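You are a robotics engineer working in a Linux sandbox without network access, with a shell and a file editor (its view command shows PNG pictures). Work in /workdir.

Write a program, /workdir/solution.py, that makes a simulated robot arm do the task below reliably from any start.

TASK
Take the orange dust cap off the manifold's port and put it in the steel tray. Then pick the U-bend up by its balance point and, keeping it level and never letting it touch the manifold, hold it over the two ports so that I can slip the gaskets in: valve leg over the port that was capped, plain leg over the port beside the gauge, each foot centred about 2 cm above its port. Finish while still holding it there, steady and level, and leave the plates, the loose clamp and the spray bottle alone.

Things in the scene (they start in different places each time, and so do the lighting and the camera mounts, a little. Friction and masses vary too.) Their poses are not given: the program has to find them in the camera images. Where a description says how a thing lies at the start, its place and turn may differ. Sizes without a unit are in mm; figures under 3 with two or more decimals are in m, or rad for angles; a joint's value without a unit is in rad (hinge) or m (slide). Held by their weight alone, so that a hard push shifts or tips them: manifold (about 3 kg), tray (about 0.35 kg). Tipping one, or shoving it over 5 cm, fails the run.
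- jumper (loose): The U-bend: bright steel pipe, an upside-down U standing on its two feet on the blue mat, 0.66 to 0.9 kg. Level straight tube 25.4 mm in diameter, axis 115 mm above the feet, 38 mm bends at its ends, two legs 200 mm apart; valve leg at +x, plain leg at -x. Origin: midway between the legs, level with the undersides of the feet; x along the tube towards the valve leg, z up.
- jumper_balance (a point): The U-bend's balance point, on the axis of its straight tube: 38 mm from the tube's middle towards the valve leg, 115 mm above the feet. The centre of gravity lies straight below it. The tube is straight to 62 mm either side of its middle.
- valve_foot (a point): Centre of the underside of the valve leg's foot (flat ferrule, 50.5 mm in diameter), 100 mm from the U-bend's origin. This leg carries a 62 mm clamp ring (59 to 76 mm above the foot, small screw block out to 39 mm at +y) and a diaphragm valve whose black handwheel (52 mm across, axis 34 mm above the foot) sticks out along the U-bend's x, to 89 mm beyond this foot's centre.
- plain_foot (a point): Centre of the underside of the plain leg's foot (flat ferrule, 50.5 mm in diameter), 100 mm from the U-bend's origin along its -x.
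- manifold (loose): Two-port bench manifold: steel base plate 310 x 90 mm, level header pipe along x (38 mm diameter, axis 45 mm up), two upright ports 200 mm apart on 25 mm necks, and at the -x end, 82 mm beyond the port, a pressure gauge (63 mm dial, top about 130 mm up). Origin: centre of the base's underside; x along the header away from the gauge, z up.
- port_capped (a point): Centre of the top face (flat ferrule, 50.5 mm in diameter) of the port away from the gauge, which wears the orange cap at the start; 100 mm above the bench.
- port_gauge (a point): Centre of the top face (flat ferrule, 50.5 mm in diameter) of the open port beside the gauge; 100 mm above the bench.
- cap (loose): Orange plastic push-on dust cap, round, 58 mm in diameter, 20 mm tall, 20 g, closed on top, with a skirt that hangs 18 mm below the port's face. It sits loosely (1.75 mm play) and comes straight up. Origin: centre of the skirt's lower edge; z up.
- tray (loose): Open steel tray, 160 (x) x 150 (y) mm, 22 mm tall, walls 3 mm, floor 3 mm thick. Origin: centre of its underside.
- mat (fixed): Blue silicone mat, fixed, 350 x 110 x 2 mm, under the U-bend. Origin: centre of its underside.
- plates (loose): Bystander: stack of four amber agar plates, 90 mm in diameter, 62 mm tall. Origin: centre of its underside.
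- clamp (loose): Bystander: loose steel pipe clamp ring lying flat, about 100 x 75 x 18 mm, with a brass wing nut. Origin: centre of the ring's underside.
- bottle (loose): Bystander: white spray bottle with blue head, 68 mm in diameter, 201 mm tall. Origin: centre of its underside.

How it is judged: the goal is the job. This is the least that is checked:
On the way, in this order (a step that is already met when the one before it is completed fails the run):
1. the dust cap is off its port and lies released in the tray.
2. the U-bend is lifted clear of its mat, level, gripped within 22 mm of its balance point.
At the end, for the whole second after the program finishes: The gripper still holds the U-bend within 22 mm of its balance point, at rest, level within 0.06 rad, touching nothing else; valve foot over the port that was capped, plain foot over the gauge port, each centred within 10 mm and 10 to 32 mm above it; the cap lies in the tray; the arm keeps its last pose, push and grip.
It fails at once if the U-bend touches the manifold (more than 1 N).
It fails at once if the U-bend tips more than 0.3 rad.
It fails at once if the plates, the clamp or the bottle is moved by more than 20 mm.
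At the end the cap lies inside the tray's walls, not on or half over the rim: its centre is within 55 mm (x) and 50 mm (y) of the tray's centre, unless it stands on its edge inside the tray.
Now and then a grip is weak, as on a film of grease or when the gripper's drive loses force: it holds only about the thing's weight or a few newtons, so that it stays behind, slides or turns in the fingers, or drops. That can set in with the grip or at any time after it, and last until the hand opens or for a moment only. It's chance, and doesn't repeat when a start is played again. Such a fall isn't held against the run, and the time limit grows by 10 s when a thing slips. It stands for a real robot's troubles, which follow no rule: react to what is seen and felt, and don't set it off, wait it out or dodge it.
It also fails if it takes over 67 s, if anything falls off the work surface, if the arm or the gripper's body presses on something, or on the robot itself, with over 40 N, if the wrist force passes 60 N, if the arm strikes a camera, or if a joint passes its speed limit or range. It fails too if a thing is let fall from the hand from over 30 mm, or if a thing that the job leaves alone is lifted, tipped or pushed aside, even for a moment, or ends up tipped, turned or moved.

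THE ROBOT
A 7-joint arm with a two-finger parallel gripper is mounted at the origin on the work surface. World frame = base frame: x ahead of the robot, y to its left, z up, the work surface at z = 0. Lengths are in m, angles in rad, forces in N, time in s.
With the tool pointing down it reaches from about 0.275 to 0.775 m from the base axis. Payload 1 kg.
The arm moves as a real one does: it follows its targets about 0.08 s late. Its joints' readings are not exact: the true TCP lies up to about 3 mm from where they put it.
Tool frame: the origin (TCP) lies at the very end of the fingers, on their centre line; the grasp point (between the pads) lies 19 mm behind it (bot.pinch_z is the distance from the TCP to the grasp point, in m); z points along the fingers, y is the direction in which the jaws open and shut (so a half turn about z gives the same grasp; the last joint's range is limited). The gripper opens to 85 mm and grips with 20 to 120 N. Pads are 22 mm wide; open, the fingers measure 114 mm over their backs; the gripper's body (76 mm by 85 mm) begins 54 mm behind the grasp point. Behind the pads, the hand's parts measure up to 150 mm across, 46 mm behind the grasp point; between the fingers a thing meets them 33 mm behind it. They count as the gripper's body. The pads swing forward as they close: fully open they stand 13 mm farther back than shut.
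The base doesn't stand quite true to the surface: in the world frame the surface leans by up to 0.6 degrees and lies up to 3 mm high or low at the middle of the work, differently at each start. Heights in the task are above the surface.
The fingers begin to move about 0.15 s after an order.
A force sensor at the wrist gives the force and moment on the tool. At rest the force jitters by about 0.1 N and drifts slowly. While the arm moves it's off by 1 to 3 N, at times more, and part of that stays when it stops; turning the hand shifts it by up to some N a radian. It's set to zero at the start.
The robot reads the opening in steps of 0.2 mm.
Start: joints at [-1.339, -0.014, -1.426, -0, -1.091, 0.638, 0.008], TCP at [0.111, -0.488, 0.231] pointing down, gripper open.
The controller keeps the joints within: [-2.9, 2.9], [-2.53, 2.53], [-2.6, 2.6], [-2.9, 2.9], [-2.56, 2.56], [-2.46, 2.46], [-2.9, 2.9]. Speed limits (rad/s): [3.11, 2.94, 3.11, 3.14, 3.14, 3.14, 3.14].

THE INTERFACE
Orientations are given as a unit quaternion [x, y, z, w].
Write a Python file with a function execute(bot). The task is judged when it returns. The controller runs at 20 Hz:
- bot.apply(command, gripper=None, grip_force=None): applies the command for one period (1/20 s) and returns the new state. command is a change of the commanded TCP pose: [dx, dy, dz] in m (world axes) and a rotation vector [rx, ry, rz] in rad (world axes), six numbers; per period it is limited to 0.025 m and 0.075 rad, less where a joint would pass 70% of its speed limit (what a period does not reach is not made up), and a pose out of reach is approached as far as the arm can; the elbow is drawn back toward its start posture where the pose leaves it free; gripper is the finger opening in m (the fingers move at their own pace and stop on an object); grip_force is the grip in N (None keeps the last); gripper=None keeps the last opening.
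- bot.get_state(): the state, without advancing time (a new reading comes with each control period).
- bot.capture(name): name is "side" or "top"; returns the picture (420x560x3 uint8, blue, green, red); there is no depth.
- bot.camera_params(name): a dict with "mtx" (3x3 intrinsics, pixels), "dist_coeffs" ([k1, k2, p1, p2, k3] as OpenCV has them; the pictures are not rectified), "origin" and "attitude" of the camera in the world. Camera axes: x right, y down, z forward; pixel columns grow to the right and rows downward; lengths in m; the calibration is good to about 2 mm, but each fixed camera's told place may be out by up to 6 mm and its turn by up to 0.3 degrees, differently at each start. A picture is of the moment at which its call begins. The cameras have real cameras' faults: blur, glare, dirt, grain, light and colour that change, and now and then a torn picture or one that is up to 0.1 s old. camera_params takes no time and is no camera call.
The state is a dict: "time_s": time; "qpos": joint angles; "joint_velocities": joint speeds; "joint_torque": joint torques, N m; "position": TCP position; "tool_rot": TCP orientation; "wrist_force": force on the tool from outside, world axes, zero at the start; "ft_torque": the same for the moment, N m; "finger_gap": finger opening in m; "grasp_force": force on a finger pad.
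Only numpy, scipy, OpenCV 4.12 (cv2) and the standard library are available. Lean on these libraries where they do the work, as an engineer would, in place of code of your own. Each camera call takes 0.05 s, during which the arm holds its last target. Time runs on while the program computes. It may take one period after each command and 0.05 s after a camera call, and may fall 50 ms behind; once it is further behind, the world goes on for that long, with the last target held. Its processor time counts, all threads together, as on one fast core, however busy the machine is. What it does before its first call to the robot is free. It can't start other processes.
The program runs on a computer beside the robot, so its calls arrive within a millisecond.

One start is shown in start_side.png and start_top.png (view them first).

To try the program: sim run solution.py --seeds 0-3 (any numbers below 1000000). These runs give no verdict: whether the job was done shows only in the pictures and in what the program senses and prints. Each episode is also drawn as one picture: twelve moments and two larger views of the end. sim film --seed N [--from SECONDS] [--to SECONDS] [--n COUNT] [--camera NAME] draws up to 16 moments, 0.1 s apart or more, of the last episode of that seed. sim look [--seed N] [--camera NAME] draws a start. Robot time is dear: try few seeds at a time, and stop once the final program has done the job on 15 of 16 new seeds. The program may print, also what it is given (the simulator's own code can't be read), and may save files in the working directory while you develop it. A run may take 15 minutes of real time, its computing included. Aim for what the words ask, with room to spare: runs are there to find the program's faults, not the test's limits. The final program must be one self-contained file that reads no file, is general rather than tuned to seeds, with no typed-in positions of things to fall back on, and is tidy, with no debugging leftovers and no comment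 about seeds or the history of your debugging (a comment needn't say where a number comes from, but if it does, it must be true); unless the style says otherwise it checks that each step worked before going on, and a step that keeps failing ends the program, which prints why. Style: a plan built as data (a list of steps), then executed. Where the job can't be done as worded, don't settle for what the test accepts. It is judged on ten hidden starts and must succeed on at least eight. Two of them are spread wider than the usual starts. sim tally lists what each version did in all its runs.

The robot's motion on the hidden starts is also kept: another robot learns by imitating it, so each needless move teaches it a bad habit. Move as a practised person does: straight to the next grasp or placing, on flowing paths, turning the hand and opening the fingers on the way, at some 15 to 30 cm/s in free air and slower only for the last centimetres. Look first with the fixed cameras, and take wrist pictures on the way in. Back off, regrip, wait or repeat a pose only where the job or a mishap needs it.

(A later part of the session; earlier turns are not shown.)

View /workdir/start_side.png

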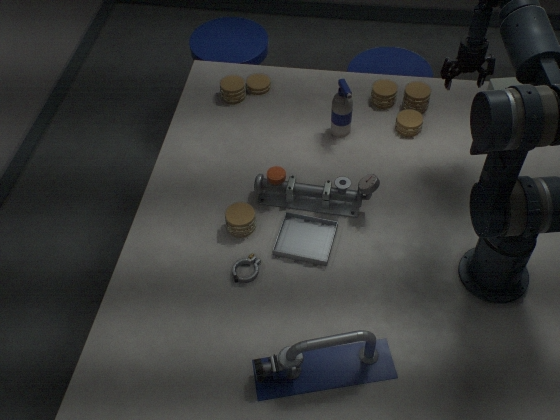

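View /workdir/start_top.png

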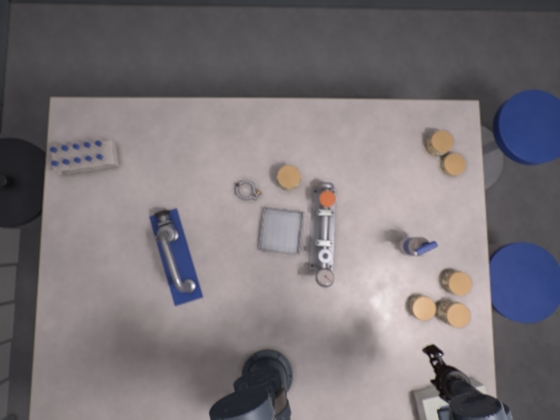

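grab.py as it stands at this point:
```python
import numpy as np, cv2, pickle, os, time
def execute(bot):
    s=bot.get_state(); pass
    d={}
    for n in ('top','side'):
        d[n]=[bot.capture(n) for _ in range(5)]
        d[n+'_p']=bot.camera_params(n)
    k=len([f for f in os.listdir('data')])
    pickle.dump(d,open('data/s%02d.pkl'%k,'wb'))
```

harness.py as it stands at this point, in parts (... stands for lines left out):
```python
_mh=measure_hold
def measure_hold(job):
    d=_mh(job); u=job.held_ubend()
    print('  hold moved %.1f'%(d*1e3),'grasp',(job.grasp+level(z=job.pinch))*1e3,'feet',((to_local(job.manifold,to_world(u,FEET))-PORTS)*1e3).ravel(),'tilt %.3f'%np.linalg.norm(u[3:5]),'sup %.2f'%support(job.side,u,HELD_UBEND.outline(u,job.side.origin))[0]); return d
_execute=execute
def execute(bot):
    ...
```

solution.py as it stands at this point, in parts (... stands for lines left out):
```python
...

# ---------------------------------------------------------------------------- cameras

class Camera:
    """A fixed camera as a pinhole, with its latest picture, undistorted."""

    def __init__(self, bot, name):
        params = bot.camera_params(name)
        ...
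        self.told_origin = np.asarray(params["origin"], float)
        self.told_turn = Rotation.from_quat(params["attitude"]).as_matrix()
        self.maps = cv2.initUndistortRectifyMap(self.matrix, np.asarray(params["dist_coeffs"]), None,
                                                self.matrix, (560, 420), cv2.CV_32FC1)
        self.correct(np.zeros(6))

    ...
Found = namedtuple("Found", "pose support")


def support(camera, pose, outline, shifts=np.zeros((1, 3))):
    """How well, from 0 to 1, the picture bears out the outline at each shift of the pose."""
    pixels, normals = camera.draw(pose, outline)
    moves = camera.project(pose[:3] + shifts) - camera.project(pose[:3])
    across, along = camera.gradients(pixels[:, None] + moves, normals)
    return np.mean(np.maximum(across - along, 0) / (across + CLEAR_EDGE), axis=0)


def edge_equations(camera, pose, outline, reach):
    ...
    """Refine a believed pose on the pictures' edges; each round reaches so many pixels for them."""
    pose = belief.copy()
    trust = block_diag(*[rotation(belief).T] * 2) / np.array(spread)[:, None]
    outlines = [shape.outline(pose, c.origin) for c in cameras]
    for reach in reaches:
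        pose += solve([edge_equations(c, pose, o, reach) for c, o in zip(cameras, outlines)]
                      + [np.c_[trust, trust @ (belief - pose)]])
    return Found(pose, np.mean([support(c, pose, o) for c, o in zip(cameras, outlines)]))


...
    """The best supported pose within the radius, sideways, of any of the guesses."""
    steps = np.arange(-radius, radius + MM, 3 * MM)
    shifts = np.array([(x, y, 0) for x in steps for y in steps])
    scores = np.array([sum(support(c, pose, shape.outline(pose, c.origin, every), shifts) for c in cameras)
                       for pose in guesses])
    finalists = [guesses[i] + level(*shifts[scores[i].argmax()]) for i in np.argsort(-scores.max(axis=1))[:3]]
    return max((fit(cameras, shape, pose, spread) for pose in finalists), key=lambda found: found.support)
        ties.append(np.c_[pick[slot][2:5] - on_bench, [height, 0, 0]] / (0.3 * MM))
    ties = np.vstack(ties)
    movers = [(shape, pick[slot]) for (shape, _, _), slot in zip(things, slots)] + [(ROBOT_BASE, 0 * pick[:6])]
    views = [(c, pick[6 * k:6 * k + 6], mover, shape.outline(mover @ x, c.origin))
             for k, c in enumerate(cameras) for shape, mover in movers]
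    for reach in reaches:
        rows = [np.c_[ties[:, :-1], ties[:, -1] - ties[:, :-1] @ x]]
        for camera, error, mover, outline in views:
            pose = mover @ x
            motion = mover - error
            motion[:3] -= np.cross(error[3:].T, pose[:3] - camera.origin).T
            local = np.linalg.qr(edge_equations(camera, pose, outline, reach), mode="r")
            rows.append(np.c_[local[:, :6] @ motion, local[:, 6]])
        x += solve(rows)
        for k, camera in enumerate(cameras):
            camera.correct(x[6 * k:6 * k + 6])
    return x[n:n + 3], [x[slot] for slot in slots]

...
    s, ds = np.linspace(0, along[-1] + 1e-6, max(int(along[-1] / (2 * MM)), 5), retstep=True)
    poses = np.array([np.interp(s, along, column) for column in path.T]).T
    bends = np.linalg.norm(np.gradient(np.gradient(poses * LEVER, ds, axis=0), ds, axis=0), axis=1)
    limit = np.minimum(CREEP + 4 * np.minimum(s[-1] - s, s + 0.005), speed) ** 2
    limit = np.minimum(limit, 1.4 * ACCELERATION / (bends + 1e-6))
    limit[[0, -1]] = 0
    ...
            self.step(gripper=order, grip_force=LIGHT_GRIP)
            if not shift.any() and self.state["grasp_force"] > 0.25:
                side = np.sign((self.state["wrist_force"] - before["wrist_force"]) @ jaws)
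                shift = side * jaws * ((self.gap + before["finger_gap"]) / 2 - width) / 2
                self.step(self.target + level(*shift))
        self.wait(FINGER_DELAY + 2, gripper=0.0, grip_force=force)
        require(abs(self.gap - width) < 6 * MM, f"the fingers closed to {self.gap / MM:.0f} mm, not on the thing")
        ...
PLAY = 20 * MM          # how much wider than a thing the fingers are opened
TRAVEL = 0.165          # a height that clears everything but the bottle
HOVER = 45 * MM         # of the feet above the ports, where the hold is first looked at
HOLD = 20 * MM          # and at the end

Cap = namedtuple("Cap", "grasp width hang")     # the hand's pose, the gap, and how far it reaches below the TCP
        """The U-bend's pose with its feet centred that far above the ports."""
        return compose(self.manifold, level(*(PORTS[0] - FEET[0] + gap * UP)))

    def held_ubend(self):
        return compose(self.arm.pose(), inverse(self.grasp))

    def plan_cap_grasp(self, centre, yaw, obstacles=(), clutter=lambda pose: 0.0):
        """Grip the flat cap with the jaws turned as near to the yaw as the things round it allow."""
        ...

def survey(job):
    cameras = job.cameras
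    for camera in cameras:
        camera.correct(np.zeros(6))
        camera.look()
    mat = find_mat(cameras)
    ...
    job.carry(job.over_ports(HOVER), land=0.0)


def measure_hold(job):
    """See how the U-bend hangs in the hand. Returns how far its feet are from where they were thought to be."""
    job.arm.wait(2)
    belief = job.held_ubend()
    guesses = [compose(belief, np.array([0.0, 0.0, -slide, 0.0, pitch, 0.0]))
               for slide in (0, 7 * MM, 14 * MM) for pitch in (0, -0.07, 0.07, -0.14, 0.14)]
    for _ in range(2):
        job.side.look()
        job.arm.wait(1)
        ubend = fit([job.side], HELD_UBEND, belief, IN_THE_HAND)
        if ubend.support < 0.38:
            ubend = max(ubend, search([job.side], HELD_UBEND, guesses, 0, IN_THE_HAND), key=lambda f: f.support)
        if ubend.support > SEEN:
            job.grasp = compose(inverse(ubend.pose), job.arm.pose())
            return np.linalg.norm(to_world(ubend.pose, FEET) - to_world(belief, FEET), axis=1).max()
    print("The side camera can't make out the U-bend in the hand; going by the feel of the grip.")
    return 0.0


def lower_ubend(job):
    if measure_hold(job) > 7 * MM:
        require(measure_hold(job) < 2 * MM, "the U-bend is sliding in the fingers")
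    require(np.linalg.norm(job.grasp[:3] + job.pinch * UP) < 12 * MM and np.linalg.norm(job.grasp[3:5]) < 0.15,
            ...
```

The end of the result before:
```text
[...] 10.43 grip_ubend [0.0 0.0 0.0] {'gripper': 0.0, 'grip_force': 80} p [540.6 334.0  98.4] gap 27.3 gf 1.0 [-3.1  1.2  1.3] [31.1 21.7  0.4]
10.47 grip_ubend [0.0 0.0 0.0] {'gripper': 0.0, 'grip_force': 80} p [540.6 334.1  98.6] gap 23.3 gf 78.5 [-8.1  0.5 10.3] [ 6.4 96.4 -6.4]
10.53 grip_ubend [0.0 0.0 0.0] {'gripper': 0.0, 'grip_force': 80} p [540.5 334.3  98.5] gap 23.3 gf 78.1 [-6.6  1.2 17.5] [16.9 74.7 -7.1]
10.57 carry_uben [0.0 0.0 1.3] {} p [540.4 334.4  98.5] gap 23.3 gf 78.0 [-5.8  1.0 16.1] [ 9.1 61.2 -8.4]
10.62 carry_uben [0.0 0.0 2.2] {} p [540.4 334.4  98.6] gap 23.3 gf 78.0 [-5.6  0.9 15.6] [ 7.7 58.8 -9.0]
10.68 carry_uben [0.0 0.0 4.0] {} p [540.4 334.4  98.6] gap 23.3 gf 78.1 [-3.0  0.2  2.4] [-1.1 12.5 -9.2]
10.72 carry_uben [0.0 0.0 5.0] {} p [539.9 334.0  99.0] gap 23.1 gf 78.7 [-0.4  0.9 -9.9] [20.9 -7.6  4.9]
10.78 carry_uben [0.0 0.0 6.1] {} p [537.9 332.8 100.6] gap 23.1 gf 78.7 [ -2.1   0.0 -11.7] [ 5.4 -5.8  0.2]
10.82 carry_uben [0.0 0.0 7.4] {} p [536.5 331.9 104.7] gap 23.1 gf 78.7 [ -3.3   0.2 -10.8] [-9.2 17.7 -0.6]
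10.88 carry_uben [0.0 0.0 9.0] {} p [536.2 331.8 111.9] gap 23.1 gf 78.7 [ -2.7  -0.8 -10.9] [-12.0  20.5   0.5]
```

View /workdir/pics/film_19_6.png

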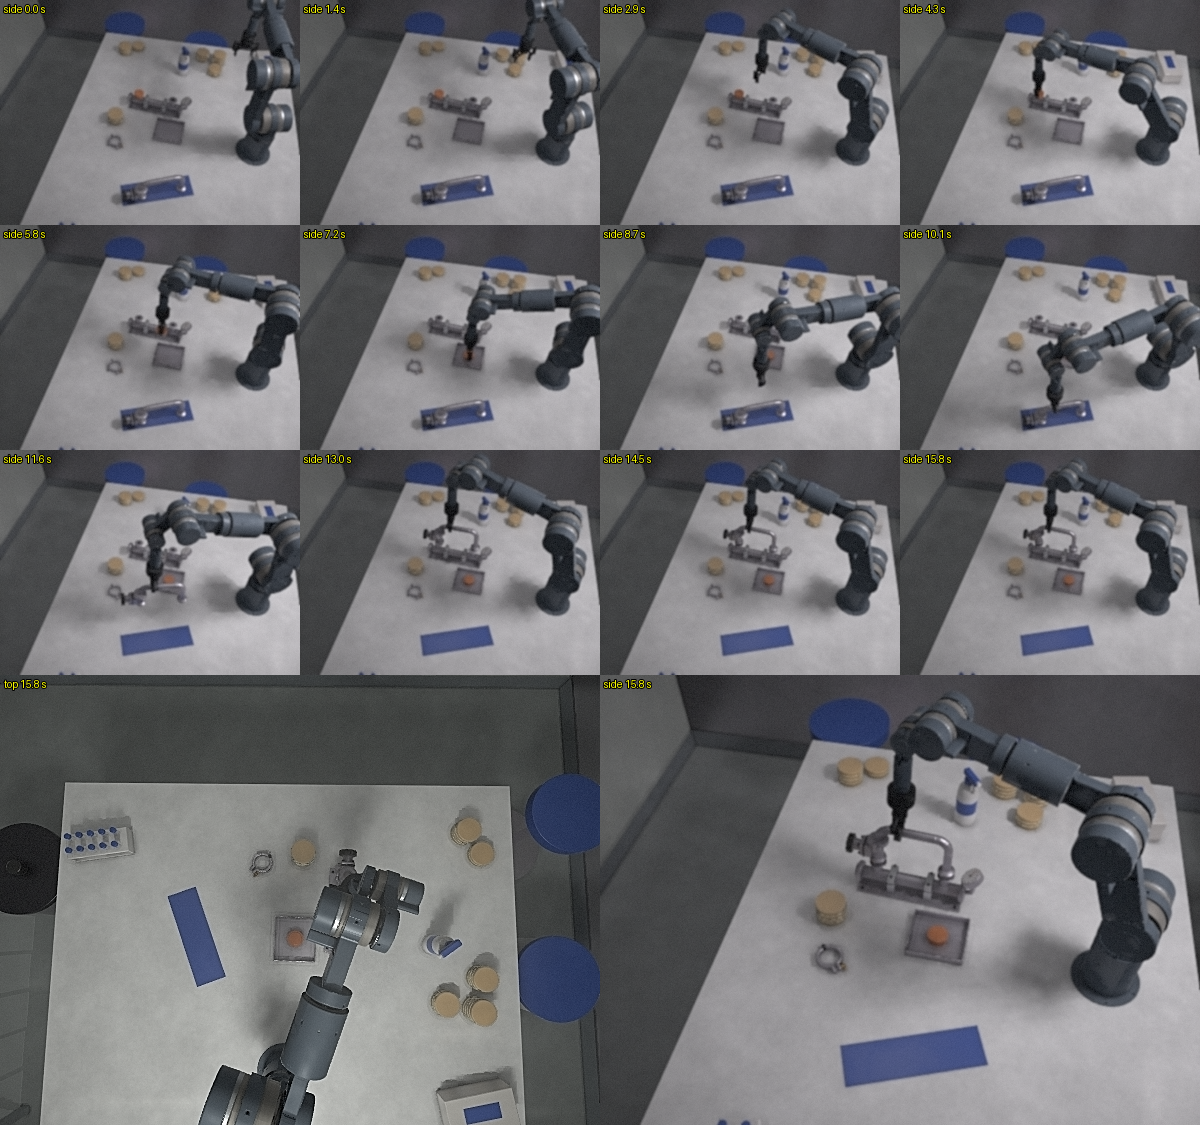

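```bash
cd /workdir; python3 - <<'E'
s=open('solution.py').read()
def rep(a,b):
    global s
    assert s.count(a)==1,(a,s.count(a)); s=s.replace(a,b)
rep('''def support(camera, pose, outline, shifts=np.zeros((1, 3))):
    """How well, from 0 to 1, the picture bears out the outline at each shift of the pose."""
    pixels, normals = camera.draw(pose, outline)
    moves = camera.project(pose[:3] + shifts) - camera.project(pose[:3])
    across, along = camera.gradients(pixels[:, None] + moves, normals)
    return np.mean(np.maximum(across - along, 0) / (across + CLEAR_EDGE), axis=0)
''','''def views_of(cameras, shape, pose, every=1):
    """For each camera that has the thing in view: the camera, and the part of the outline inside its picture."""
    views = []
    for camera in cameras:
        points, tangents = shape.outline(pose, camera.origin, every)
        pixels = camera.project(to_world(pose, points))
        inside = np.all((pixels > 3) & (pixels < np.array(PICTURE) - 4), axis=1)
        if inside.any():
            views.append((camera, (points[inside], tangents[inside])))
    return views


def support(views, pose, shifts=np.zeros((1, 3))):
    """How well, from 0 to 1, the pictures bear out the outlines at each shift of the pose."""
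    total, count = np.zeros(len(shifts)), 1
    for camera, outline in views:
        pixels, normals = camera.draw(pose, outline)
        moves = camera.project(pose[:3] + shifts) - camera.project(pose[:3])
        across, along = camera.gradients(pixels[:, None] + moves, normals)
        total += np.sum(np.maximum(across - along, 0) / (across + CLEAR_EDGE), axis=0)
        count += len(pixels)
    return total / count
''')
rep('''    outlines = [shape.outline(pose, c.origin) for c in cameras]
    for reach in reaches:
        pose += solve([edge_equations(c, pose, o, reach) for c, o in zip(cameras, outlines)]
                      + [np.c_[trust, trust @ (belief - pose)]])
    return Found(pose, np.mean([support(c, pose, o) for c, o in zip(cameras, outlines)]))''','''    views = views_of(cameras, shape, pose)
    for reach in reaches:
        pose += solve([edge_equations(camera, pose, outline, reach) for camera, outline in views]
                      + [np.c_[trust, trust @ (belief - pose)]])
    return Found(pose, support(views, pose)[0])''')
rep('''np.array([sum(support(c, pose, shape.outline(pose, c.origin, every), shifts) for c in cameras)
                       for pose in guesses])''','''np.array([support(views_of(cameras, shape, pose, every), pose, shifts) for pose in guesses])''')
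rep('''    views = [(c, pick[6 * k:6 * k + 6], mover, shape.outline(mover @ x, c.origin))
             for k, c in enumerate(cameras) for shape, mover in movers]''','''    errors = {camera: pick[6 * k:6 * k + 6] for k, camera in enumerate(cameras)}
    views = [(*view, mover) for shape, mover in movers for view in views_of(cameras, shape, mover @ x)]''')
rep('''        for camera, error, mover, outline in views:
            pose = mover @ x
            motion = mover - error
            motion[:3] -= np.cross(error[3:].T, pose[:3] - camera.origin).T''','''        for camera, outline, mover in views:
            pose = mover @ x
            motion = mover - errors[camera]     # of the thing as the camera sees it, per change of x
            motion[:3] -= np.cross(errors[camera][3:].T, pose[:3] - camera.origin).T''')
rep('''        for k, camera in enumerate(cameras):
            camera.correct(x[6 * k:6 * k + 6])''','''        for camera in cameras:
            camera.correct(errors[camera] @ x)''')
rep("self.matrix, (560, 420), cv2","self.matrix, PICTURE, cv2")
rep('''cameras

class Camera:''','''cameras

PICTURE = (560, 420)


class Camera:''')
rep("np.minimum(s[-1] - s, s + 0.005)","np.minimum(s[-1] - s, s)")
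rep('''                shift = side * jaws * ((self.gap + before["finger_gap"]) / 2 - width) / 2
''','''                lag = (self.state["position"] - self.target[:3]) @ jaws
                shift = jaws * (lag + side * ((self.gap + before["finger_gap"]) / 2 - width) / 2)
''')
rep("HOLD = 20 * MM ","HOLD = 21 * MM ")
rep('''    def held_ubend(self):
        return compose(self.arm.pose(), inverse(self.grasp))
''','''    def held_ubend(self):
        return compose(self.arm.target, inverse(self.grasp))
''')
a=s.index('def measure_hold'); b=s.index('def lower_ubend')
s=s[:a]+'''def measure_hold(job):
    """See how the U-bend hangs in the hand. Returns how far its feet are from where they were thought to be."""
    arm = job.arm
    for _ in range(2):
        arm.wait(2)
        hand = arm.pose()
        job.side.look()
        arm.wait(1)
        hand = compose(hand, compose(inverse(hand), arm.pose()) / 3)     # as it was for the middle picture
        belief = compose(hand, inverse(job.grasp))
        slips = [compose(belief, np.array([0.0, 0.0, -slide, 0.0, pitch, 0.0]))
                 for slide in (0, 7 * MM, 14 * MM) for pitch in (0, -0.07, 0.07, -0.14, 0.14)]
        ubend = search([job.side], HELD_UBEND, slips, 0, IN_THE_HAND)
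        if ubend.support > SEEN:
            job.grasp = compose(inverse(ubend.pose), hand)
            return np.linalg.norm(to_world(ubend.pose, FEET) - to_world(belief, FEET), axis=1).max()
    print("The side camera can't make out the U-bend in the hand; going by the feel of the grip.")
    return 0.0


'''+s[b:]
rep('''    def held_ubend(self):
        return compose(self.arm.target, inverse(self.grasp))
''','''    def held_ubend(self):
        return compose(self.arm.pose(), inverse(self.grasp))
''')
open('solution.py','w').write(s)
h=open('harness.py').read()
h=h.replace("support(job.side,u,HELD_UBEND.outline(u,job.side.origin))[0]","support(views_of([job.side],HELD_UBEND,u),u)[0]")
open('harness.py','w').write(h)
E
cat > grab.py <<'E'
import pickle, time
def execute(bot):
    d={}
    for n in ('top','side'):
        d[n]=[bot.capture(n) for _ in range(3)]
        d[n+'_p']=bot.camera_params(n)
    pickle.dump(d,open('data/t%d.pkl'%(d['top_p']['origin'][0]*1e8),'wb'))
E
sim run grab.py --seeds 20-43 | tail -1
cat > dev6.py <<'E'
import solution as S, pickle, glob, numpy as np, cv2, sys
from solution import *
np.set_printoptions(precision=1,suppress=True,linewidth=220,floatmode='fixed')
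class Still:
    pinch_z=.0187
    def __init__(s,d): s.d=d; s.k=0
    def get_state(s): return dict(position=np.array([.111,-.488,.231]),tool_rot=np.array([.7816,-.6237,0,0]),finger_gap=.085)
    def camera_params(s,n): return s.d[n+'_p']
    def capture(s,n): s.k+=1; return s.d[n][s.k%3]
def draw(c,things,im=None):
    im=np.clip(c.image*190,0,255).astype('uint8') if im is None else im
    im=cv2.resize(im,None,fx=2,fy=2)
    for sh,p in things:
        for _,o in views_of([c],sh,p,2):
            for q in c.draw(p,o)[0]*2+.5: im[int(q[1]),int(q[0])]=(0,255,0)
    return im
if __name__=='__main__':
    A=[]
    for f in sorted(glob.glob('data/*.pkl')):
        job=Job(Still(pickle.load(open(f,'rb'))))
        try: survey(job)
        except Failure as e: print(f,e); continue
        T=[(CAPPED_MANIFOLD,job.manifold),(UBEND,job.ubend),(TRAY,job.tray),(BOTTLE,job.bottle),(ROBOT_BASE,level())]
        print(f[5:-4],np.array([[100*support(views_of([c],s,p),p)[0] for c in job.cameras] for s,p in T]).ravel().astype(int),[(p[:2]*1e3).astype(int).tolist()+[round(np.degrees(p[5]))] for s,p in T[:4]],job.bench*1e3,'o %.2f'%job.cap_orange,round(np.degrees(job.cap.grasp[5]-job.manifold[5])))
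        A.append(cv2.resize(draw(job.side,T)[140:840,300:1000],None,fx=.7,fy=.7,interpolation=cv2.INTER_AREA))
    A=A[12:]
    for name,k in (('a',0),('b',12)): cv2.imwrite(name+'.png',np.vstack([np.hstack(A[k+i:k+i+4]) for i in (0,4,8)]))
E
python3 dev6.py
```

```text
24 run
s00 [38 43 28 42 46 60 39 36 72 75] [[514, -339, -16], [478, 313, -33], [490, -22, -2], [509, -513, 0]] [-0.1  5.7  2.1] o 0.18 0
s01 [42 41 35 39 47 56 36 37 74 74] [[486, -210, -14], [521, 337, -14], [631, 35, -7], [376, -539, 0]] [0.9 5.1 0.4] o 0.20 0
s02 [45 48 37 38 49 54 28 41 66 73] [[518, -346, -14], [542, 207, -20], [601, -46, 3], [478, -523, 0]] [-1.0  0.8  1.8] o 0.24 0
s03 [42 47 30 42 58 63 39 37 72 77] [[476, -346, 16], [603, 177, 8], [551, -77, -5], [430, -497, 0]] [-0.9 -1.3  2.7] o 0.21 0
s04 [41 46 35 42 45 52 34 35 69 68] [[501, -368, 3], [540, 334, 30], [484, -75, -5], [385, -500, 0]] [-0.5  0.1 -2.4] o 0.21 0
s05 [46 46 39 37 60 52 24 40 73 73] [[413, -302, -9], [619, 177, -15], [544, -90, 12], [446, -537, 0]] [ 0.4  4.1 -2.3] o 0.16 0
s06 [41 48 37 39 45 51 27 40 71 74] [[568, -197, -4], [482, 343, 23], [463, -36, -2], [446, -532, 0]] [ 1.3  0.9 -0.6] o 0.18 0
s07 [39 41 33 42 42 59 33 25 72 75] [[467, -337, -8], [490, 394, -11], [453, 71, -10], [504, -590, 0]] [-0.9  2.1 -0.6] o 0.16 0
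s08 [39 43 46 38 43 39 30 47 72 72] [[521, -154, 10], [557, 224, -18], [434, -5, 3], [484, -577, 0]] [ 0.1  0.3 -0.2] o 0.17 0
s09 [30 40 41 43 39 40 25 44 49 64] [[412, -393, -16], [605, 239, -8], [632, -7, 2], [495, -588, 0]] [-1.4 -2.6 -0.0] o 0.20 0
s10 [33 34 35 40 49 62 29 38 71 74] [[431, -358, 10], [524, 347, -28], [594, 79, 6], [485, -544, 0]] [-0.9 -0.6  4.6] o 0.19 0
s11 [43 45 37 35 42 63 29 37 73 76] [[562, -220, -12], [572, 220, -21], [475, 35, 9], [469, -546, 0]] [-1.8  0.9  1.7] o 0.20 0
t44127530 [35 49 38 47 50 57 23 39 72 74] [[576, -169, 11], [616, 213, 25], [405, 5, -8], [464, -546, 0]] [ 1.2 -4.0  0.3] o 0.20 0
t44256239 [39 41 41 43 36 38 26 29 64 53] [[456, -339, -1], [480, 378, 11], [604, 60, 8], [471, -546, 0]] [ 0.3  2.8 -0.6] o 0.12 0
t44499665 [41 46 42 44 57 54 23 40 73 72] [[494, -344, -6], [452, 216, -36], [536, -57, -1], [484, -564, 0]] [ 0.7  2.0 -2.3] o 0.20 0
t44523268 [44 43 38 40 53 50 34 48 74 71] [[475, -187, 5], [505, 293, 6], [434, -27, 97], [418, -532, 0]] [ 0.2 -3.6 -0.9] o 0.15 0
t44973237 [32 46 39 38 55 58 39 56 70 66] [[539, -188, 4], [518, 276, -6], [550, -15, 8], [438, -558, 0]] [-0.3 -6.2 -2.5] o 0.10 0
t45136370 [26 37 42 39 36 47 36 43 75 72] [[476, -214, -6], [474, 361, 36], [593, 68, -10], [399, -526, 0]] [ 0.3  4.0 -0.3] o 0.15 0
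t45360539 [36 43 42 46 49 56 31 40 60 76] [[485, -265, 5], [435, 332, 5], [590, 79, 9], [523, -488, 0]] [-0.5  1.3  1.8] o 0.17 0
t45490555 [40 42 34 41 57 61 35 32 72 73] [[568, -255, 8], [594, 233, 13], [425, -98, -4], [528, -531, 0]] [-0.7 -4.3 -0.8] o 0.17 0
t45494270 [47 46 41 42 47 48 30 36 74 71] [[505, -351, 7], [456, 383, 38], [494, 53, 3], [443, -517, 0]] [0.8 5.0 2.9] o 0.19 0
t45779833 [40 44 41 42 52 57 41 37 72 75] [[413, -357, 0], [610, 236, 6], [470, -79, -7], [462, -514, 0]] [ 1.1  6.6 -2.3] o 0.21 0
t45786114 [41 45 38 39 53 56 42 50 75 75] [[541, -288, 6], [507, 278, 3], [452, -10, 9], [509, -574, 0]] [-0.3 -1.3 -0.1] o 0.16 0
t46150652 [42 45 38 41 50 53 33 43 75 74] [[465, -419, -4], [519, 256, 31], [445, -55, -2], [405, -579, 0]] [-0.5 -4.3  2.3] o 0.21 0
t46159778 [37 43 40 44 45 59 15 38 74 74] [[501, -210, -13], [595, 192, 8], [560, -16, 7], [456, -534, 0]] [-0.6 -0.9  2.2] o 0.19 0
t46291227 [40 46 33 47 54 63 18 48 72 75] [[438, -321, -6], [481, 398, 6], [527, -77, -6], [453, -562, 0]] [ 1.0 -0.5 -0.4] o 0.19 0
t46841168 [38 38 42 45 47 55 33 44 73 69] [[558, -171, -16], [566, 285, 25], [543, 20, -11], [508, -481, 0]] [1.4 4.9 0.7] o 0.14 0
t46847670 [35 45 42 44 39 42 38 49 69 63] [[474, -350, 1], [603, 178, 8], [430, -43, -10], [516, -603, 0]] [ 0.4 -1.4 -2.2] o 0.20 0
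t46939528 [39 44 38 40 49 65 34 35 75 79] [[534, -264, -15], [462, 300, -4], [443, -24, -7], [514, -536, 0]] [-0.5 -6.8  0.3] o 0.22 0
t47267345 [46 49 37 42 54 39 24 50 66 74] [[485, -372, 16], [494, 378, -10], [480, 90, -9], [451, -562, 0]] [1.1 6.5 1.4] o 0.20 0
t47506521 [39 43 34 38 59 65 31 40 72 75] [[498, -363, 12], [543, 362, 8], [517, -56, 1], [405, -548, 0]] [ 2.1 -1.0 -0.0] o 0.18 0
t47933872 [36 33 38 38 53 48 32 34 74 73] [[424, -386, -8], [540, 353, -7], [451, 29, 100], [402, -585, 0]] [-0.1 -3.9  0.1] o 0.17 0
t48035724 [47 48 37 42 54 56 25 44 76 78] [[419, -311, -3], [510, 321, -7], [459, 0, 6], [451, -534, 0]] [-0.2 -0.6  2.5] o 0.19 0
t48259408 [41 44 41 35 49 55 28 34 68 71] [[409, -271, 7], [623, 203, -24], [456, -71, 9], [493, -531, 0]] [-1.6 -1.8  0.5] o 0.12 0
t48408731 [42 42 37 37 52 61 27 30 66 71] [[561, -210, -9], [553, 338, -24], [639, -19, -2], [444, -501, 0]] [-1.0  0.1  2.7] o 0.19 0
t48729596 [38 41 39 42 53 44 29 40 77 77] [[530, -294, -14], [493, 318, 9], [428, 14, -4], [484, -595, 0]] [-0.8  0.9  2.5] o 0.19 0
```

View /workdir/a.png

View /workdir/b.png

```bash
cd /workdir; cat solution.py harness.py > run2.py; sim run run2.py --seeds 100-105 | grep -v drawn
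```

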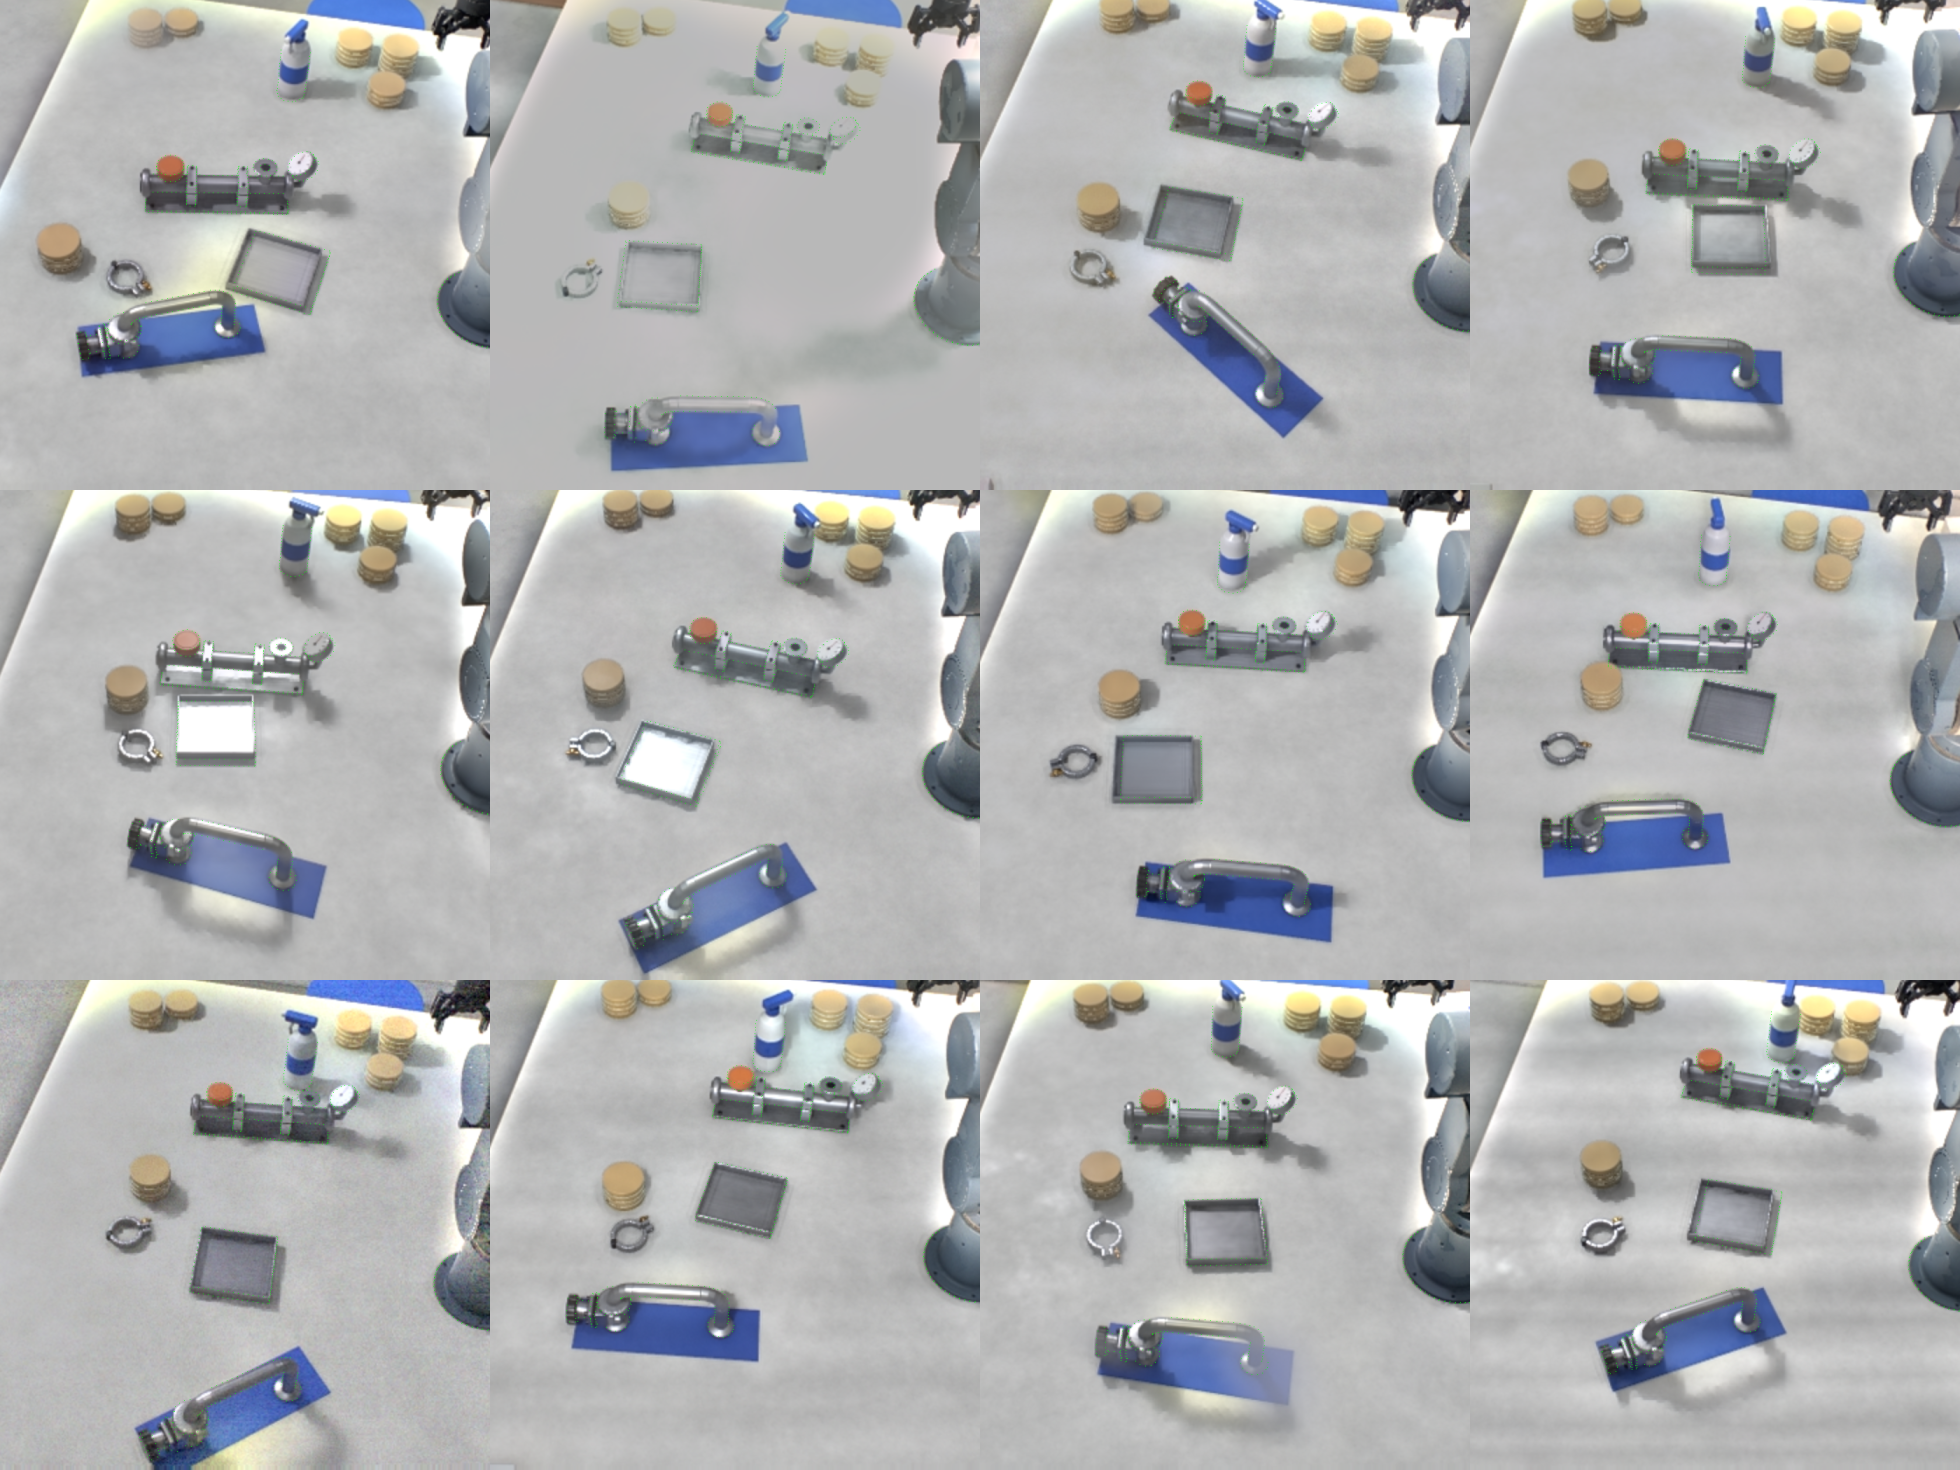

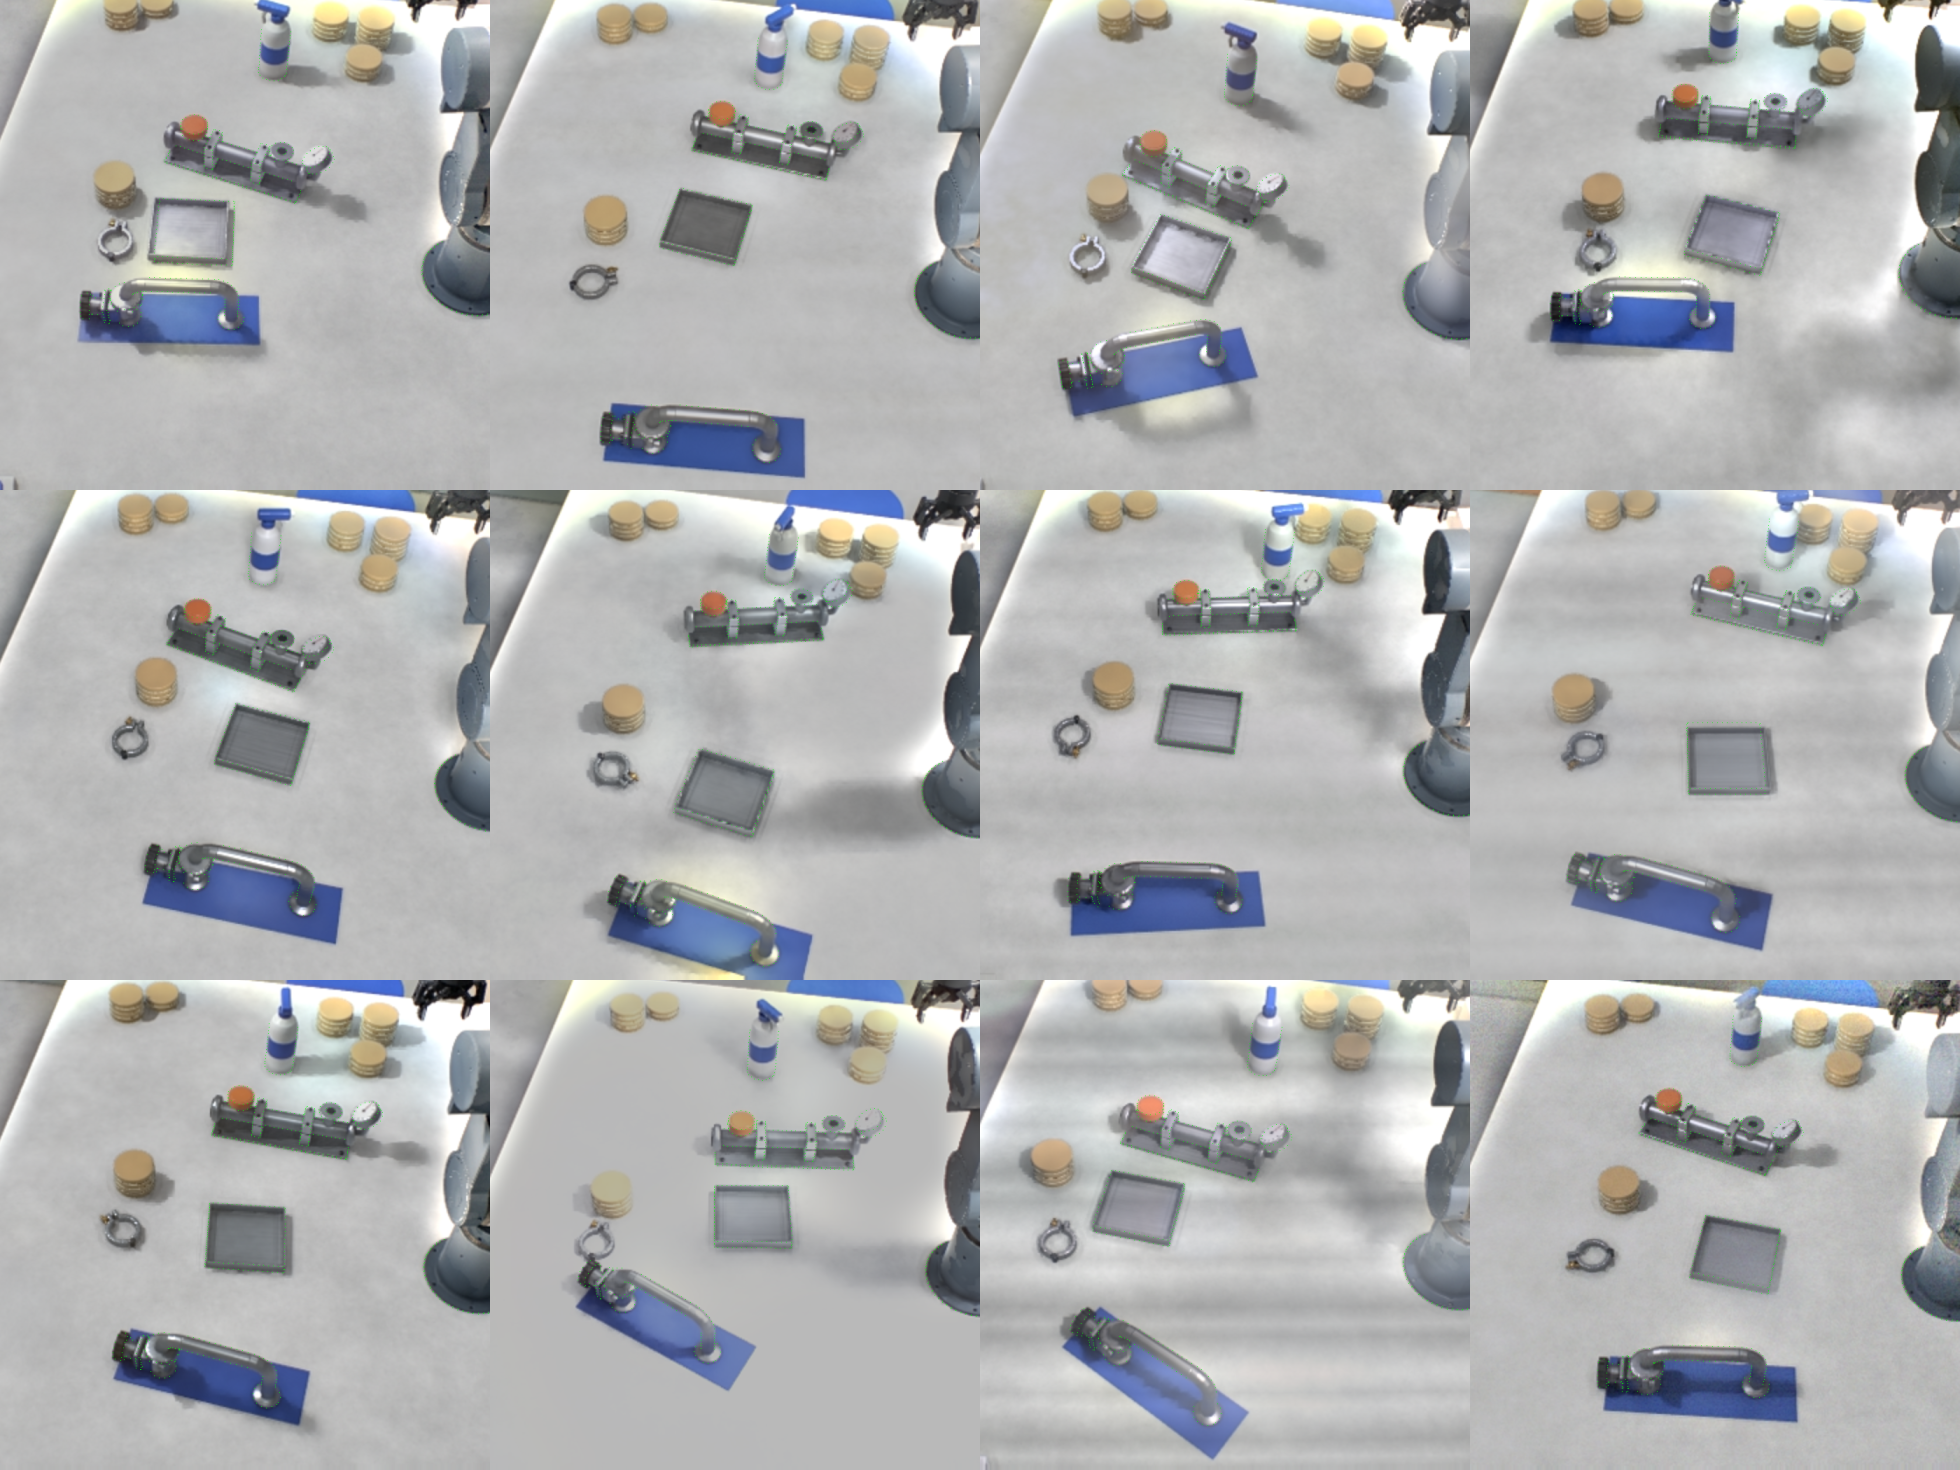

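```text
seed 100: ran (16.4 s, 0.25 s of it while the program computed)
  peaks (forces smoothed over 0.04 s; joint_speed as a share of its limit): {'wrist_N': 17.7, 'joint_speed': 0.18}
  printed:
      grip 57.9 gf 21 shift 0.0
      grip 23.3 gf 78 shift 0.0
      hold moved 2.9 grasp [ 0.9  0.5  2.5  4.5 -0.9  1.5] feet [-0.5 -0.6 44.6 -0.5 -0.4 44.3] tilt 0.005 sup 0.43
      hold moved 2.0 grasp [ 0.7  0.9  4.2  9.6 -2.6  2.3] feet [-0.3 -1.8 18.9 -0.3 -1.6 19.3] tilt 0.008 sup 0.42
    The cap is in the tray and the U-bend is held over the ports.
      manifold moved [-0.1  0.3  0.0  0.0 -0.1  0.4]
      survey@0.0 grip_cap@0.6 put_cap_in_tray@4.3 grip_ubend@6.8 carry_ubend@10.5 lower_ubend@14.0 confirm_hold@14.8 end@15.1 log/218427961.pkl
seed 101: ran (16.46 s, 0.26 s of it while the program computed)
  peaks (forces smoothed over 0.04 s; joint_speed as a share of its limit): {'wrist_N': 19.39, 'joint_speed': 0.23}
  printed:
      grip 57.0 gf 21 shift 0.0
      grip 23.1 gf 79 shift 0.0
      hold moved 2.1 grasp [ 1.1  0.2 -1.4 -1.0 10.9 -0.4] feet [ 0.3 -0.3 49.5  0.4 -0.5 46.9] tilt 0.016 sup 0.43
      hold moved 0.6 grasp [ 1.0  0.4 -0.9 -0.9  9.8 -1.0] feet [-0.2 -0.0 19.6 -0.2 -0.1 19.8] tilt 0.002 sup 0.43
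    The cap is in the tray and the U-bend is held over the ports.
      manifold moved [ 0.6 -0.9  0.0  0.1 -0.0  1.0]
      survey@0.0 grip_cap@0.6 put_cap_in_tray@4.2 grip_ubend@7.3 carry_ubend@10.5 lower_ubend@14.1 confirm_hold@14.9 end@15.2 log/218427984.pkl
seed 102: ran (20.18 s, 0.23 s of it while the program computed)
  peaks (forces smoothed over 0.04 s; joint_speed as a share of its limit): {'wrist_N': 12.06, 'joint_speed': 0.23}
  printed:
      grip 56.7 gf 20 shift 0.0
    Could not put the cap in the tray: the cap is not to be seen in the tray.
      grip 23.3 gf 79 shift -3.7
      hold moved 2.5 grasp [-1.0  0.2 -1.6 -1.3  5.0 -0.0] feet [ 1.9  0.0 49.2  1.9 -0.2 47.8] tilt 0.010 sup 0.45
      hold moved 0.9 grasp [-1.3  0.5 -1.3 -0.2  7.9  1.1] feet [ 0.2 -0.4 20.6  0.2 -0.1 19.9] tilt 0.008 sup 0.41
    The cap is in the tray and the U-bend is held over the ports.
      manifold moved [-1.2  0.3  0.0  0.0 -0.1  1.3]
      survey@0.0 grip_cap@0.5 put_cap_in_tray@4.3 find_cap_again@7.2 grip_ubend@10.2 carry_ubend@14.3 lower_ubend@17.8 confirm_hold@18.6 end@18.9 log/218428498.pkl
seed 103: ran (16.99 s, 0.39 s of it while the program computed)
  peaks (forces smoothed over 0.04 s; joint_speed as a share of its limit): {'wrist_N': 11.73, 'joint_speed': 0.23}
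  printed:
      grip 56.3 gf 21 shift -2.3
    Could not put the cap in the tray: the grip has gone slack.
      grip 23.3 gf 78 shift -2.1
      hold moved 5.0 grasp [-3.2  0.3 -3.7  1.8 -0.7 -2.7] feet [ 3.5 -0.5 51.2  3.5 -1.1 51.0] tilt 0.005 sup 0.45
      hold moved 1.2 grasp [-3.4  0.4 -2.7 -1.6 -2.5 -3.3] feet [-0.6  0.5 18.2 -0.6  0.4 18.8] tilt 0.005 sup 0.45
    The cap is in the tray and the U-bend is held over the ports.
      manifold moved [ 0.9 -2.6 -0.0  0.1  0.1  2.3]
      survey@0.0 grip_cap@0.7 put_cap_in_tray@4.8 find_cap_again@5.2 grip_ubend@8.2 carry_ubend@11.1 lower_ubend@14.5 confirm_hold@15.4 end@15.7 log/218427490.pkl
seed 104: ran (16.13 s, 0.33 s of it while the program computed)
  peaks (forces smoothed over 0.04 s; joint_speed as a share of its limit): {'wrist_N': 13.79, 'joint_speed': 0.17}
  printed:
      grip 57.9 gf 20 shift -2.4
      grip 23.5 gf 78 shift -2.1
      hold moved 5.6 grasp [ -2.0   0.2  -3.9  -2.9 -12.0  -0.6] feet [ 1.6  0.9 50.3  1.6  0.6 52.1] tilt 0.012 sup 0.46
      hold moved 1.2 grasp [-1.8  0.3 -4.8 -3.8 -7.5  0.5] feet [-0.1 -0.5 22.0 -0.1 -0.2 21.1] tilt 0.003 sup 0.41
    The cap is in the tray and the U-bend is held over the ports.
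      manifold moved [-0.4 -2.6  0.0  0.0 -0.1  2.7]
      survey@0.0 grip_cap@0.6 put_cap_in_tray@4.3 grip_ubend@7.3 carry_ubend@10.3 lower_ubend@13.7 confirm_hold@14.5 end@14.8 log/218525517.pkl
seed 105: ran (15.67 s, 0.23 s of it while the program computed)
  peaks (forces smoothed over 0.04 s; joint_speed as a share of its limit): {'wrist_N': 15.28, 'joint_speed': 0.29}
  printed:
      grip 57.0 gf 20 shift 0.0
      grip 23.5 gf 78 shift 1.5
      hold moved 1.8 grasp [-0.5  0.3 -0.4 -2.9 -9.3 -2.7] feet [ 0.2  0.6 46.7  0.2 -0.2 48.2] tilt 0.010 sup 0.46
      hold moved 1.2 grasp [ -0.6   0.7   0.3  -3.3 -14.3  -3.8] feet [-1.3 -1.1 19.6 -1.3 -1.2 20.7] tilt 0.008 sup 0.45
    The cap is in the tray and the U-bend is held over the ports.
      manifold moved [0.1 0.0 0.0 0.1 0.1 2.0]
      survey@0.0 grip_cap@0.5 put_cap_in_tray@4.6 grip_ubend@7.3 carry_ubend@10.4 lower_ubend@13.3 confirm_hold@14.1 end@14.4 log/218526872.pkl
6 run
```

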